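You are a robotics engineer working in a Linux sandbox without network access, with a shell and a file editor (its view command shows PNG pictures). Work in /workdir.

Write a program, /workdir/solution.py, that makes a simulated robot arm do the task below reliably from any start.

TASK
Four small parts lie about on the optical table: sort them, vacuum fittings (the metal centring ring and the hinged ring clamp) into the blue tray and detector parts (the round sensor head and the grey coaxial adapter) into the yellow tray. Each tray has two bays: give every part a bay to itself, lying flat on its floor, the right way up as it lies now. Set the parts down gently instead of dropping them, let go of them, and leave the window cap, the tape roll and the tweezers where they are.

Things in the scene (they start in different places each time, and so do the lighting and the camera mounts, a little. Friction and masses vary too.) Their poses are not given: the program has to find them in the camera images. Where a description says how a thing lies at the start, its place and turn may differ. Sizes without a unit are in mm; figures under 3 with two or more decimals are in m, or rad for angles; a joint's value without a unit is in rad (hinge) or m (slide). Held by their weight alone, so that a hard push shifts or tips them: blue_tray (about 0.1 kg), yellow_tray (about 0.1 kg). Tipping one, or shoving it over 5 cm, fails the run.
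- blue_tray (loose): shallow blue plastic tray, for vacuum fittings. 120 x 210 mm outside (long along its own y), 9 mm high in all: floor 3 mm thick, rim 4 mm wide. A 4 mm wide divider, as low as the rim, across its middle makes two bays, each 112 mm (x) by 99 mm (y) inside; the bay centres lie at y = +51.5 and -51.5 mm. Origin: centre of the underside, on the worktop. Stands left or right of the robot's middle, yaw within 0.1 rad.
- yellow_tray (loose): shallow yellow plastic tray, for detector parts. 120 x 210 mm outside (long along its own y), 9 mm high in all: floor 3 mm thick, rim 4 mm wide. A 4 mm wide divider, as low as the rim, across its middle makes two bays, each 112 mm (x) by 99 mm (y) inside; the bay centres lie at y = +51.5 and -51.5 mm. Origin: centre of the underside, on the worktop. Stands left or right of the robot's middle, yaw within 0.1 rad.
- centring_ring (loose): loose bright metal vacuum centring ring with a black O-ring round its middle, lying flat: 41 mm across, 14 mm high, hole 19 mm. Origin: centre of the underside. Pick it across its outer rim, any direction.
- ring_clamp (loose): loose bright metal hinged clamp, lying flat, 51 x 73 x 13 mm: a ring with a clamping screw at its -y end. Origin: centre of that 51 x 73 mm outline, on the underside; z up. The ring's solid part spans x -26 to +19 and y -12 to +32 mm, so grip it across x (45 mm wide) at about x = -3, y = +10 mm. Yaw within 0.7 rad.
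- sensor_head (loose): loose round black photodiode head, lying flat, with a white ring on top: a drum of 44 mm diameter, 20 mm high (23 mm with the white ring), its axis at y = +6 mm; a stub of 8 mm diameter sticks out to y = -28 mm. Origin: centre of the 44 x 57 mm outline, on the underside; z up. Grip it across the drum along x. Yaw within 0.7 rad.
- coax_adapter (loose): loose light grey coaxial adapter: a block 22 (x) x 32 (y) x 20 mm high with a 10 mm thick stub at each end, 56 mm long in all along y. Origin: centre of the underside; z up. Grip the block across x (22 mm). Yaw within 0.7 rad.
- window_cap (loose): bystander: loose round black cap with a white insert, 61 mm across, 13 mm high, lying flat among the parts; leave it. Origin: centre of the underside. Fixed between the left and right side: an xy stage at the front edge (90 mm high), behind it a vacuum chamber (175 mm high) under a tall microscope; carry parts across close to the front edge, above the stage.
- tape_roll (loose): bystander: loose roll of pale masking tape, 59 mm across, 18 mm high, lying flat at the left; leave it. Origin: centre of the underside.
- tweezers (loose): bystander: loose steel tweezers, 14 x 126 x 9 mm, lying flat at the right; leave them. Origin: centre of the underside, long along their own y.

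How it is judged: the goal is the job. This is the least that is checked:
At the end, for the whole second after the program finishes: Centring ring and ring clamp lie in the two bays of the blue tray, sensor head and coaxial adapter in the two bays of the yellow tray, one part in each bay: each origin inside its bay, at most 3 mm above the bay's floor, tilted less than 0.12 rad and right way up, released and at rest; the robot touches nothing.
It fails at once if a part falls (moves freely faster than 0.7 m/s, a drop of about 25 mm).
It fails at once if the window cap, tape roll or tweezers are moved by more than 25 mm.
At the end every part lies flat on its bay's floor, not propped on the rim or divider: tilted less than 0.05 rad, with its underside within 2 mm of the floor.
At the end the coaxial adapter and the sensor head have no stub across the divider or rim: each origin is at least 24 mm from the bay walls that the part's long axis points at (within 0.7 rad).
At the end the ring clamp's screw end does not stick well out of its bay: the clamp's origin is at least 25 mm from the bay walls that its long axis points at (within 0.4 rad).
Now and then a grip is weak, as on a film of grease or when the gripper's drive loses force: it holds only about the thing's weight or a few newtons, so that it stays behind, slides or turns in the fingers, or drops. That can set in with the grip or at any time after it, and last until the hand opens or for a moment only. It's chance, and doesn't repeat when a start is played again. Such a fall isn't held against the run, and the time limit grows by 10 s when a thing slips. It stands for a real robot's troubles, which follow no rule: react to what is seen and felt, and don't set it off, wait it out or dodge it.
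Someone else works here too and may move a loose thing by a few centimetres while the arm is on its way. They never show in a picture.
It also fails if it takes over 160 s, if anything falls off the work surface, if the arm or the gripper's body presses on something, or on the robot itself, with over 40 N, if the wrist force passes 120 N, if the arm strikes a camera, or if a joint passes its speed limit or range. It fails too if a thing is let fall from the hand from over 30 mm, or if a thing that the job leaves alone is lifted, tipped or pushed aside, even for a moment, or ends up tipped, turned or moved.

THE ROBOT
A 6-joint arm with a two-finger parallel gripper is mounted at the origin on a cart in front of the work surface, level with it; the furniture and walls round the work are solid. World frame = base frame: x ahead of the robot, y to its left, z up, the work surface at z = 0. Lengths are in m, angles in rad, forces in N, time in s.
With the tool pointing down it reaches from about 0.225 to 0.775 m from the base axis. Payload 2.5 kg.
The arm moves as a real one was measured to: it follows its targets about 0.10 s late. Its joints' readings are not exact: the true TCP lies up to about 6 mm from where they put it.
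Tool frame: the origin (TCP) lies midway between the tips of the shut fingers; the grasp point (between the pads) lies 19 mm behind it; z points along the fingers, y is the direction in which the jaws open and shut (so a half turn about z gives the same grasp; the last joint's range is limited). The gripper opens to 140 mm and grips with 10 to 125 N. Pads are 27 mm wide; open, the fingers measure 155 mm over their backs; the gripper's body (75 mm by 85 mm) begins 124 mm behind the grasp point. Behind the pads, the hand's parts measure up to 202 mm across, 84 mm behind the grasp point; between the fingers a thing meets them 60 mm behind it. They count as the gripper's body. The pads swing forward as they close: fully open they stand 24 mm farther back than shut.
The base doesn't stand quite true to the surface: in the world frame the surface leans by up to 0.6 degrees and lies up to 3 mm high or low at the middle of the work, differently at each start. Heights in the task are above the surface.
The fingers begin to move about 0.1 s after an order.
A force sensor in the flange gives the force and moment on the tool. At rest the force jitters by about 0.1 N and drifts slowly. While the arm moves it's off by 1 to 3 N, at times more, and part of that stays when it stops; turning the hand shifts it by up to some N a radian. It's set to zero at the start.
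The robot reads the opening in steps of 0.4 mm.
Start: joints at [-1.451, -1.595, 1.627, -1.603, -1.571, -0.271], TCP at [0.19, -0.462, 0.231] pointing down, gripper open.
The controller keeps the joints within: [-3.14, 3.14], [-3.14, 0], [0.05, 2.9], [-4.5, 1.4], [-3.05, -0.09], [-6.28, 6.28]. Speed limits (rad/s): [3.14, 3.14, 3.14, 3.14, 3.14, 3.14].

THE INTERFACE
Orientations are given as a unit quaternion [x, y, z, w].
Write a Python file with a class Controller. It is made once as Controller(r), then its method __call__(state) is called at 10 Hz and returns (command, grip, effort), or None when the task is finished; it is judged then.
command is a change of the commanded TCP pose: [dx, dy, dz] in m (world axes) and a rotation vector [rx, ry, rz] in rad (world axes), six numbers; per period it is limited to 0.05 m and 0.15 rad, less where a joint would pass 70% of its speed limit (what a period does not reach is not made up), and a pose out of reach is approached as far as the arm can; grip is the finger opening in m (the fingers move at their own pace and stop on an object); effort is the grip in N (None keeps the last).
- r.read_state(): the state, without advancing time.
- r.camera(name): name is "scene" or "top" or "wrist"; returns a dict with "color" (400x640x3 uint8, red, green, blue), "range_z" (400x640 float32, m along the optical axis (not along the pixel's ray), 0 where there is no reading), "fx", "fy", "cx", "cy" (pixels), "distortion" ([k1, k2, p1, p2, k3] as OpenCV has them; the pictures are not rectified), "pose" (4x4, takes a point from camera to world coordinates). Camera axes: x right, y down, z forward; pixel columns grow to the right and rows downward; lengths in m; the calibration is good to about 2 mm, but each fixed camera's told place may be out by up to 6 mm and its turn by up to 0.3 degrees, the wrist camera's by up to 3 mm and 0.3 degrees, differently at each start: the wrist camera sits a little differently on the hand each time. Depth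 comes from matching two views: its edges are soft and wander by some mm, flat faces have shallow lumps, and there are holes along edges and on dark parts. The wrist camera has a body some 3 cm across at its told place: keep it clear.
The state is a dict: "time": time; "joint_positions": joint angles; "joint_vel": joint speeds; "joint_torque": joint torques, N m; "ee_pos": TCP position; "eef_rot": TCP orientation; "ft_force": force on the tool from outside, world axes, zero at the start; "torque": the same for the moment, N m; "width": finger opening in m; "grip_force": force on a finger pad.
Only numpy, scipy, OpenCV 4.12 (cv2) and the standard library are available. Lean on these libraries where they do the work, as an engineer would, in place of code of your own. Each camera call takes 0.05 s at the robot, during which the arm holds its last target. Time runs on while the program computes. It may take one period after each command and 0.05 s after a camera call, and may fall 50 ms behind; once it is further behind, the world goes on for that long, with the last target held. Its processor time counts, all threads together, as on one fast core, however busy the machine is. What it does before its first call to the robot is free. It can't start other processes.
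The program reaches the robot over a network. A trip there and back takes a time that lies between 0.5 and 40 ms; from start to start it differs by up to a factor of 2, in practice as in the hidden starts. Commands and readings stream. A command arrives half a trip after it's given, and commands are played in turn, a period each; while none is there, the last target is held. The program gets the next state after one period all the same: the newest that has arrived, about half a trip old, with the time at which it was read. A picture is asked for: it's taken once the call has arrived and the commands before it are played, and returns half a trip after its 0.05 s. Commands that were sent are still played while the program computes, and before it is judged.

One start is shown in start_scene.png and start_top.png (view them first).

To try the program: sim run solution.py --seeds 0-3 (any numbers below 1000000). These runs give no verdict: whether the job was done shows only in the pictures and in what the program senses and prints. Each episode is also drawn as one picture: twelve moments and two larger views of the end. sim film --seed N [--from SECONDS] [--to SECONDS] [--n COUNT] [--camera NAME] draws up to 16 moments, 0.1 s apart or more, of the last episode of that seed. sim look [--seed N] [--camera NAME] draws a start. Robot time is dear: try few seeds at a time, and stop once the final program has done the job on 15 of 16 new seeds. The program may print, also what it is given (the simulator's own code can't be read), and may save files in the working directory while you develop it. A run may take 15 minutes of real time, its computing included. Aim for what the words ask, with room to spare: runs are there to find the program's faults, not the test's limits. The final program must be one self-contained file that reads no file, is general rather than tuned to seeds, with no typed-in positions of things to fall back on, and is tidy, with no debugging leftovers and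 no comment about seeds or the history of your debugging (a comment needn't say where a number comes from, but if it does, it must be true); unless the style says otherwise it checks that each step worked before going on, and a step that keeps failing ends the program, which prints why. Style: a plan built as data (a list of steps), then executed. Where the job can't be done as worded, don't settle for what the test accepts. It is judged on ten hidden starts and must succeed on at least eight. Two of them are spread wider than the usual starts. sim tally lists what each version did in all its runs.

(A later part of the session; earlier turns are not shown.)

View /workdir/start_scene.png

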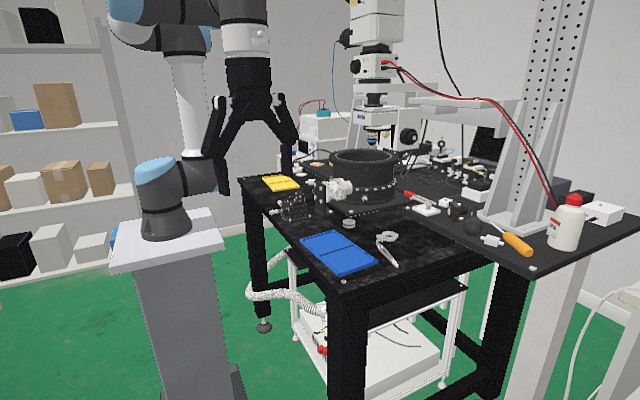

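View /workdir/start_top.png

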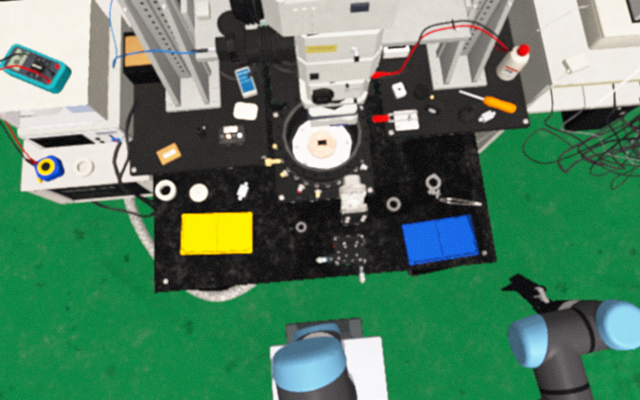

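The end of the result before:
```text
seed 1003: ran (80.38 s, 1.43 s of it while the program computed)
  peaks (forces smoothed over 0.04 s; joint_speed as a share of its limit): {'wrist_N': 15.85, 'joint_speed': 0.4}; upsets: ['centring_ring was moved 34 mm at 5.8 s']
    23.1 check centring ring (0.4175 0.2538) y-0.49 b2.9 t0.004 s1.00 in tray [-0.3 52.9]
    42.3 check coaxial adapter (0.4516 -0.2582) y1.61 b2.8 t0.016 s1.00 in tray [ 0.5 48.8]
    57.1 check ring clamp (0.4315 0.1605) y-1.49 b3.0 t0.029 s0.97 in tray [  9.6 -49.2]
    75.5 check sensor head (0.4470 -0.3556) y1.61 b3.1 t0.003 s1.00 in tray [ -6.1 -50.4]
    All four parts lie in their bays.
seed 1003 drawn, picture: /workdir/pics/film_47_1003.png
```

```bash
cd /workdir; sim run solution.py --seeds 2000-2007 | grep -v "drawn\|printed"
```

```text
seed 2000: ran (68.4 s, 0.97 s of it while the program computed)
  peaks (forces smoothed over 0.04 s; joint_speed as a share of its limit): {'wrist_N': 16.55, 'joint_speed': 0.4}; upsets: ['centring_ring was moved 18 mm at 5.8 s']
    All four parts lie in their bays.
seed 2001: ran (68.77 s, 1.01 s of it while the program computed)
  peaks (forces smoothed over 0.04 s; joint_speed as a share of its limit): {'wrist_N': 15.38, 'joint_speed': 0.4}
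    All four parts lie in their bays.
seed 2002: ran (72.65 s, 0.91 s of it while the program computed)
  peaks (forces smoothed over 0.04 s; joint_speed as a share of its limit): {'wrist_N': 14.47, 'joint_speed': 0.33}
    All four parts lie in their bays.
seed 2003: ran (75.4 s, 1.02 s of it while the program computed)
  peaks (forces smoothed over 0.04 s; joint_speed as a share of its limit): {'wrist_N': 14.47, 'joint_speed': 0.41}
    All four parts lie in their bays.
seed 2004: ran (64.59 s, 1.32 s of it while the program computed)
  peaks (forces smoothed over 0.04 s; joint_speed as a share of its limit): {'wrist_N': 14.76, 'joint_speed': 0.37}; upsets: ['centring_ring was moved 35 mm at 1.2 s']
    All four parts lie in their bays.
seed 2005: ran (75.46 s, 1.93 s of it while the program computed)
  peaks (forces smoothed over 0.04 s; joint_speed as a share of its limit): {'wrist_N': 20.18, 'joint_speed': 0.42}; upsets: ['centring_ring was moved 27 mm at 20.9 s']
    All four parts lie in their bays.
seed 2006: ran (69.12 s, 1.48 s of it while the program computed)
  peaks (forces smoothed over 0.04 s; joint_speed as a share of its limit): {'wrist_N': 13.15, 'joint_speed': 0.44}; upsets: ['centring_ring was moved 24 mm at 4.4 s']
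    59.5 s: set_down sensor head: it touched something above the bay's floor
    All four parts lie in their bays.
seed 2007: ran (71.15 s, 1.76 s of it while the program computed)
  peaks (forces smoothed over 0.04 s; joint_speed as a share of its limit): {'wrist_N': 19.07, 'joint_speed': 0.44}; upsets: ['centring_ring was moved 34 mm at 1.5 s']
    All four parts lie in their bays.
8 run
```

```bash
cd /workdir; sim run solution.py --seeds 2008-2015 | grep -v "drawn\|printed"; python3 -c "
import cv2,glob,numpy as np
for k in (0,1):
  t=[]
  for s in range(2000+8*k,2008+8*k):
    im=cv2.imread(glob.glob(f'pics/film_*_{s}.png')[0])[675:]
    a=cv2.resize(im[:,:600],(400,300),interpolation=cv2.INTER_AREA);b=cv2.resize(im[130:340,690:1140],(643,300),interpolation=cv2.INTER_CUBIC)
    x=np.hstack([a,b]);cv2.putText(x,str(s),(410,290),0,.8,(0,0,255),2);t.append(x)
  cv2.imwrite(f'end{k}.png',np.vstack([np.hstack(t[i:i+2]) for i in range(0,8,2)]))"; sim film --seed 2006 --from 57.5 --to 63.5 --n 12 --camera wrist | tee f.txt; cp $(grep -o '/workdir/pics/[^ ]*png' f.txt) m.png
```

View /workdir/end0.png

View /workdir/end1.png

View /workdir/m.png

```text
seed 2008: ran (66.88 s, 1.05 s of it while the program computed)
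  peaks (forces smoothed over 0.04 s; joint_speed as a share of its limit): {'wrist_N': 15.17, 'joint_speed': 0.38}
    All four parts lie in their bays.
seed 2009: ran (84.5 s, 1.36 s of it while the program computed)
  peaks (forces smoothed over 0.04 s; joint_speed as a share of its limit): {'wrist_N': 17.27, 'joint_speed': 0.45}; upsets: ['centring_ring was moved 31 mm at 6.5 s']
    16.5 s: grasp centring ring: the grip is weak
    49.2 s: grasp sensor head: the grip is weak
    All four parts lie in their bays.
seed 2010: ran (68.25 s, 1.38 s of it while the program computed)
  peaks (forces smoothed over 0.04 s; joint_speed as a share of its limit): {'wrist_N': 15.24, 'joint_speed': 0.33}
    All four parts lie in their bays.
seed 2011: ran (86.88 s, 2.04 s of it while the program computed)
  peaks (forces smoothed over 0.04 s; joint_speed as a share of its limit): {'wrist_N': 21.23, 'joint_speed': 0.37}; upsets: ['centring_ring was moved 30 mm at 12.7 s']
    21.1 s: grasp centring ring: the grip is weak
    All four parts lie in their bays.
seed 2012: ran (71.33 s, 1.76 s of it while the program computed)
  peaks (forces smoothed over 0.04 s; joint_speed as a share of its limit): {'wrist_N': 13.21, 'joint_speed': 0.32}
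    All four parts lie in their bays.
seed 2013: ran (75.29 s, 1.55 s of it while the program computed)
  peaks (forces smoothed over 0.04 s; joint_speed as a share of its limit): {'wrist_N': 15.76, 'joint_speed': 0.32}; upsets: ['centring_ring was moved 24 mm at 6.0 s']
    16.4 s: grasp sensor head: the grip is weak
    All four parts lie in their bays.
seed 2014: ran (78.31 s, 1.27 s of it while the program computed)
  peaks (forces smoothed over 0.04 s; joint_speed as a share of its limit): {'wrist_N': 14.37, 'joint_speed': 0.4}; upsets: ['centring_ring was moved 28 mm at 1.8 s']
    27.3 s: grasp sensor head: the grip is weak
    All four parts lie in their bays.
seed 2015: ran (77.14 s, 1.05 s of it while the program computed)
  peaks (forces smoothed over 0.04 s; joint_speed as a share of its limit): {'wrist_N': 11.97, 'joint_speed': 0.42}; upsets: ['centring_ring was moved 31 mm at 5.7 s']
    16.4 s: grasp coaxial adapter: the grip is weak
    All four parts lie in their bays.
8 run
picture: /workdir/pics/part_0_2006.png
```

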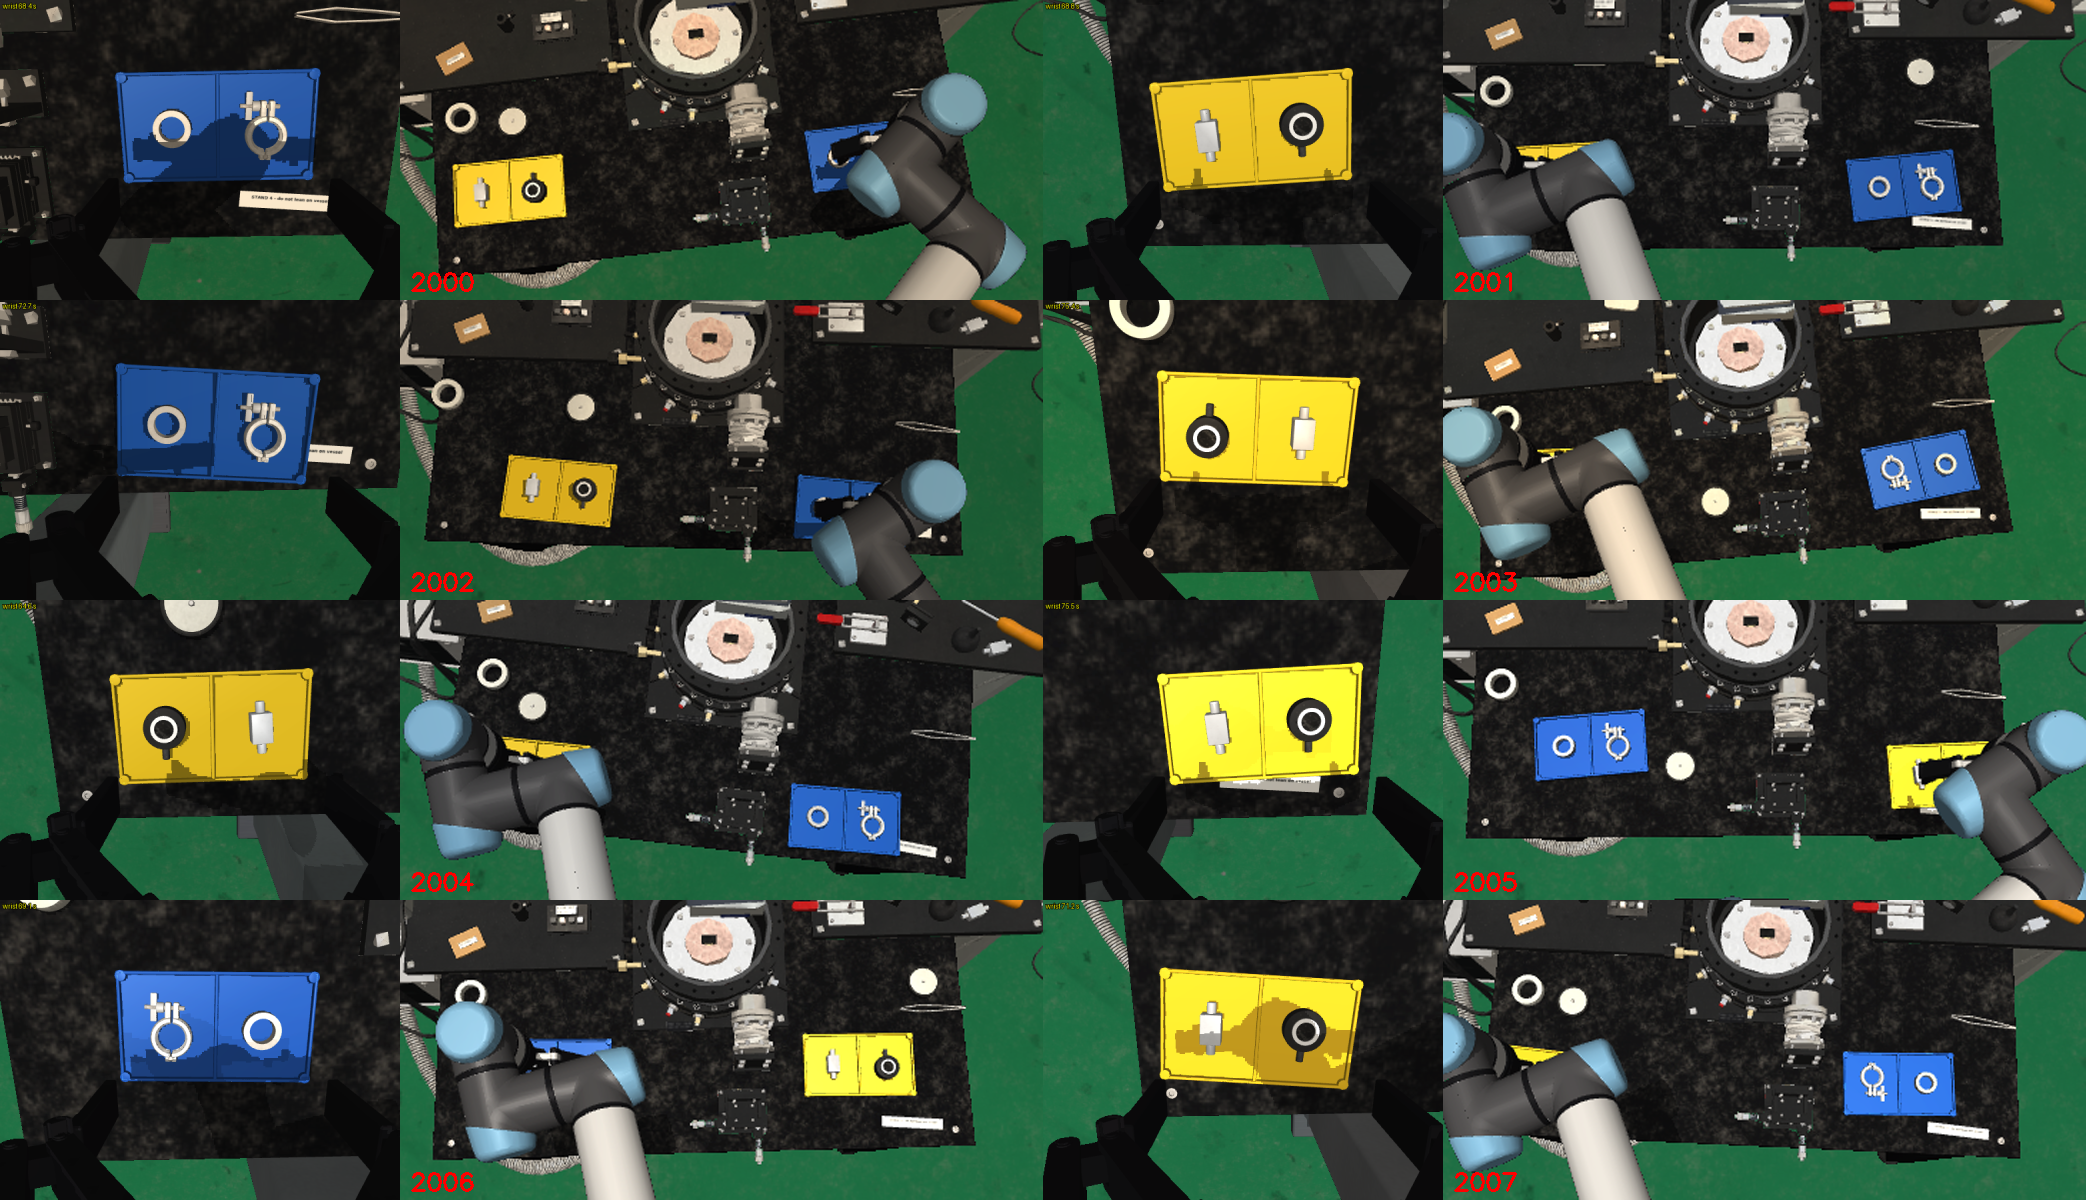

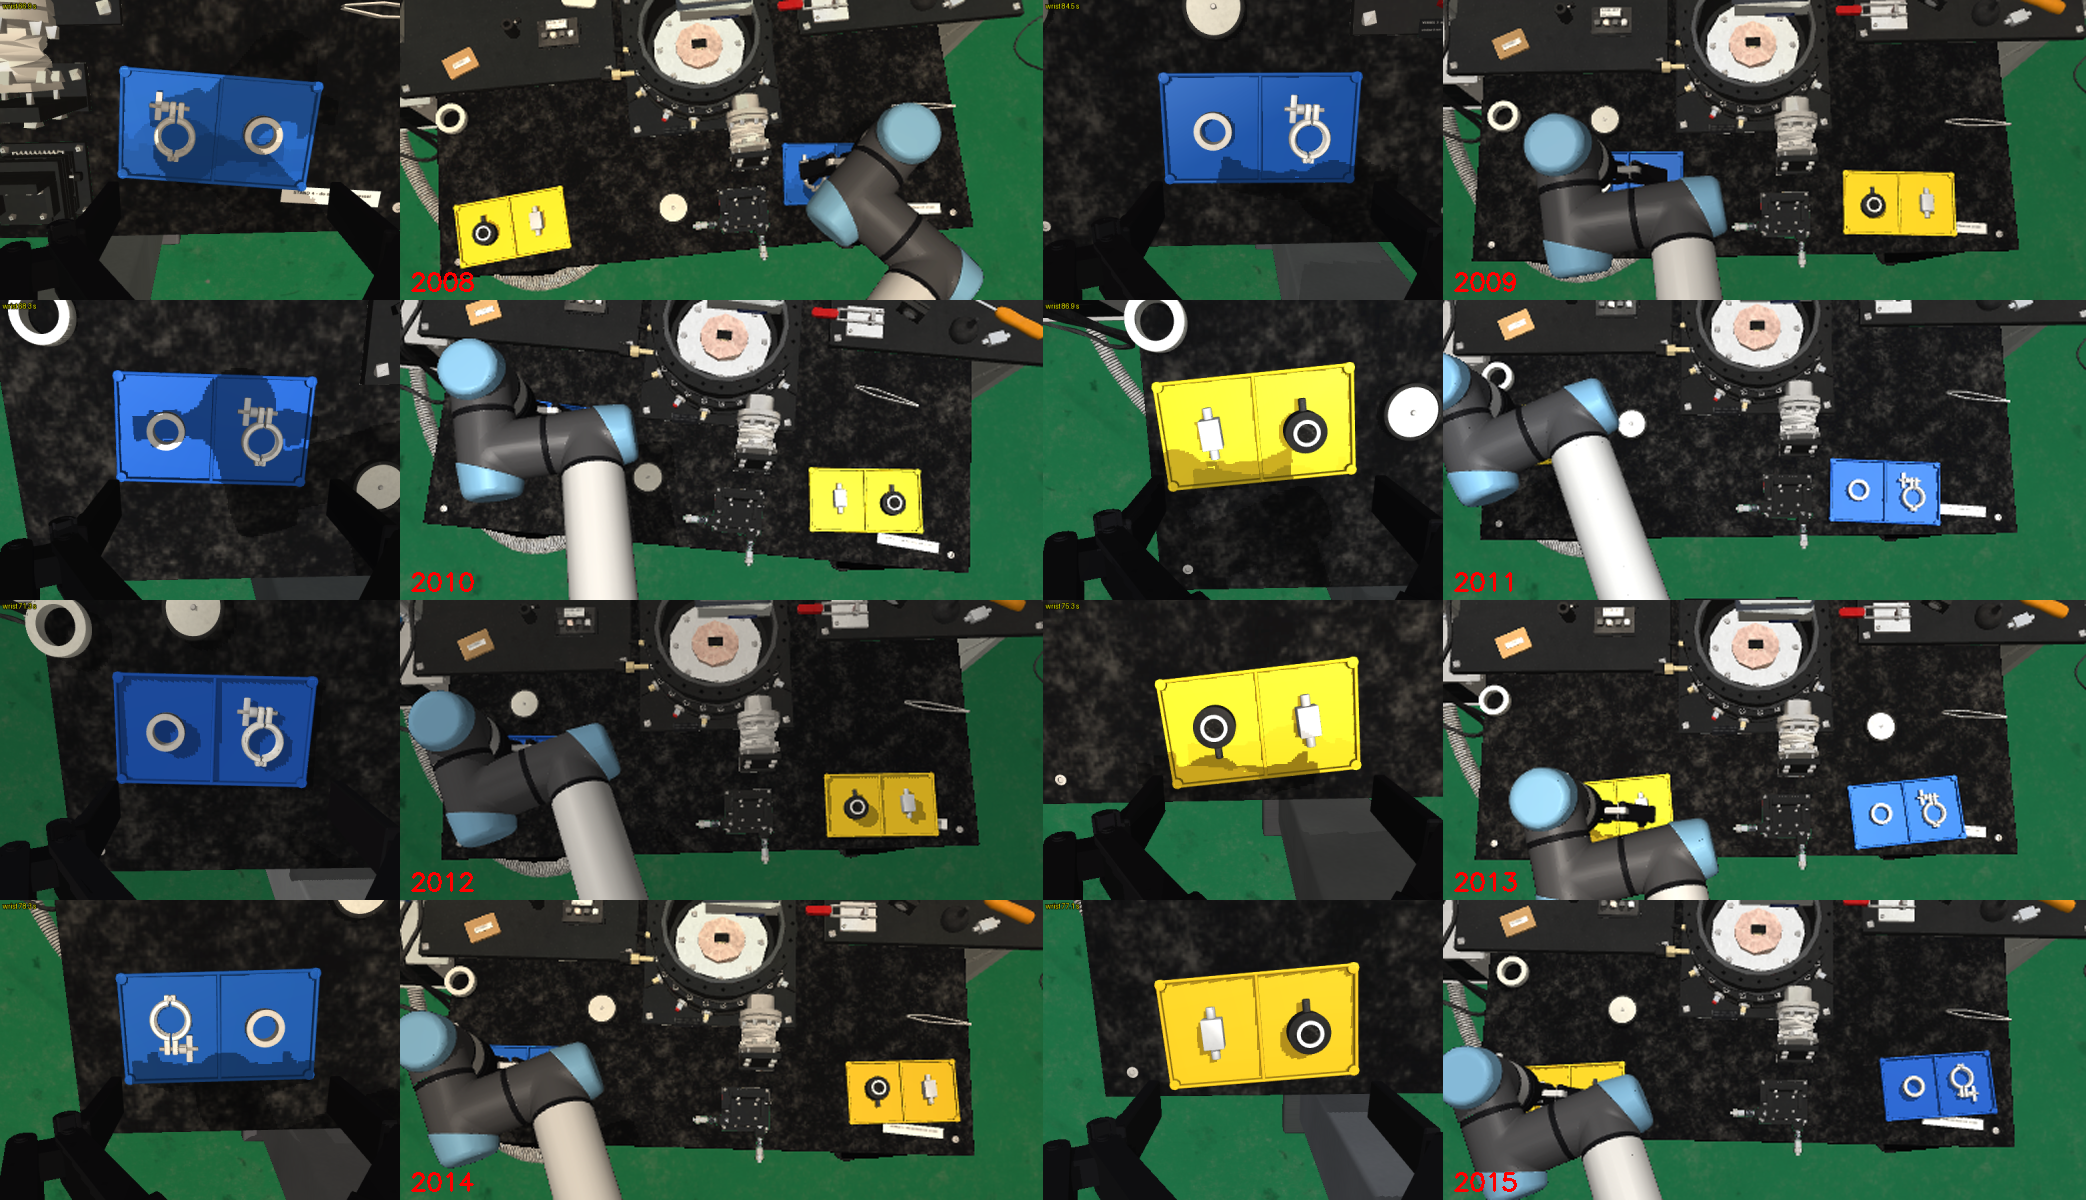

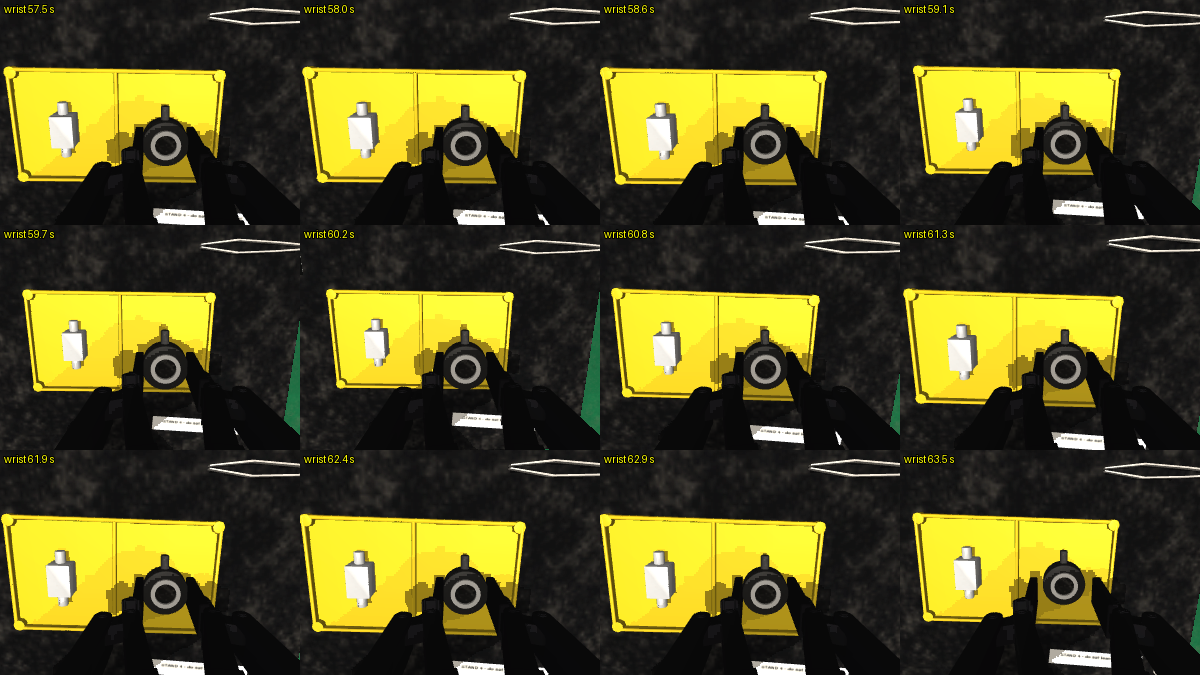

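```bash
cd /workdir; sim tally | tail -12; grep -nE "open\(|pickle|print\(|#" solution.py | grep -v "# ---"; rm -rf d e[0-9]*.py t[0-9].py a[12].py dev*.py inj.py ed.py v.py v1.py probe.py m*.png h[0-9].png end?.png *.txt __pycache__; ls; wc -l solution.py
```

```text
version 4, dev.py: 4 runs, on seeds 2-5; peak wrist force 19 N, highest fall 0 mm, largest shift of a thing to be left alone 0 mm
version 5, dev.py: 2 runs, on seeds 6-7; peak wrist force 16 N, highest fall 30 mm, largest shift of a thing to be left alone 0 mm
version 6, dev.py: 3 runs, on seeds 7-9; peak wrist force 19 N, highest fall 48 mm, largest shift of a thing to be left alone 0 mm
version 7, dev2.py: 1 runs, on seeds 8; peak wrist force 14 N, highest fall 0 mm, largest shift of a thing to be left alone 0 mm
version 8, dev.py: 4 runs, on seeds 20,28-30; peak wrist force 19 N, highest fall 0 mm, largest shift of a thing to be left alone 0 mm
version 9, dev.py: 4 runs, on seeds 8,20,30,37; peak wrist force 19 N, highest fall 0 mm, largest shift of a thing to be left alone 0 mm
version 10, solution.py: 16 runs, on seeds 1000-1015; peak wrist force 21 N, highest fall 7 mm, largest shift of a thing to be left alone 0 mm
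version 11, dev2.py: 3 runs, on seeds 1003,1009,1013; peak wrist force 1 N, highest fall 0 mm, largest shift of a thing to be left alone 0 mm
version 12, dev.py: 2 runs, on seeds 1009,1013; peak wrist force 15 N, highest fall 0 mm, largest shift of a thing to be left alone 0 mm
version 13, dev2.py: 1 runs, on seeds 1003; peak wrist force 17 N, highest fall 0 mm, largest shift of a thing to be left alone 0 mm
version 14, dev3.py: 1 runs, on seeds 1003; peak wrist force 16 N, highest fall 0 mm, largest shift of a thing to be left alone 0 mm
version 15, solution.py as it stands: 16 runs, on seeds 2000-2015; peak wrist force 21 N, highest fall 0 mm, largest shift of a thing to be left alone 0 mm
29:# The work area.
36:SIGHT = 0.23                    # farther to the side than this, a picture is too slanted to trust
37:LANE_X = 0.40                   # where to cross, close to the front edge
39:HOVER = 0.048                   # fingertip height for short moves and close looks
40:FIXED_ABOVE = 0.04              # nothing loose is this high
41:HEADROOM = 0.52                 # the arm stays below this at the back of the table
42:CEILING = 0.26                  # a way that would have to go higher is blocked
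44:# The hand.
48:CAMERA_PLACE = (0.086, 0.017)   # ahead of the TCP along the heading, and to its left
50:TIP_GAP = 2.5 * MM              # from the fingertips down to a gripped part's underside
51:# From roomy to tight: gap between pad and part, margin round the fingers, and the cost of using it.
53:SHIFTS = (0, 5 * MM, -5 * MM)   # how far off their middle the pads may take a part
56:# Motion.
58:CARRY_SPEED = 0.22              # slower, so that a part that slips out does not tumble far
60:TURN_RADIUS = 0.27              # path length that one radian of turn counts as
64:# The trays.
100:# A piece of the hand seen from above: a box grown by a radius, its bottom that far above the TCP.
133:            Block(0.020, opening / 2 + 0.018, 0.062),               # finger links
136:            Block(0.020, 0.046, 0.130, radius=0.020),               # body
138:            Block(0, 0, 0.220, radius=0.060)]                       # wrist
182:        self.width = width * MM     # between the pads
183:        self.twists = twists        # directions the jaws may shut in, from its x axis
186:        # Depth edges wander, so near one any height between these two is as expected.
302:    # The underside is the plane that the top faces, less their own height, lie on.
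358:        # Soft edges trail off into slopes that are not there; obstacles are judged without them.
382:            # Least squares over the known cells, for each place and turn, with the base height free.
393:                # The turns cover different cells, so compare them by what each explains on one base.
518:        self.target = None              # commanded x, y, z, heading
521:        self.mount = np.zeros(3)        # correction of the camera's place, tool frame
523:        self.fresh = np.zeros(MAP_SHAPE, bool)      # cells seen in the newest picture
525:        self.planes = []                # (where seen, table plane)
526:        self.poses = {}                 # of parts and trays, as last seen
527:        self.chosen = None              # the grasp under way
528:        self.held = None                # name of the part in the hand
529:        self.in_hand = None             # its pose relative to the TCP
530:        self.askew = False              # whether it has tipped in the fingers
531:        self.disturbed = set()          # parts that may no longer lie flat
532:        self.fallen = set()             # parts that have dropped from the fingers
550:                print("All four parts lie in their bays.")
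552:                    print(f"The {part} fell on the way; which side of it is up has not been checked.")
563:                print(f"{self.state['time']:.1f} s: {label}: {failure}")
566:                    print(f"Giving up: '{label}' failed {MAX_FAILURES} times, last because {failure}.")
708:        yield from self.lean_to(self.chosen.lean)       # as it was picked up, so that it lands flat
762:        # Fixed equipment stays in the map, also where a later picture looks in under it.
792:        # What lies below the part is drawn back along its ray, so that the part seems to stand on it.
834:            # Depth reads thin things such as the tweezers too low.
929:            # The controller has cut a command short: carry on from where the arm really is.
1021:            # Enough force is allowed for the floor to turn the part level again.
lg.py
pics
solution.py
start_scene.png
start_top.png
1040 solution.py
```

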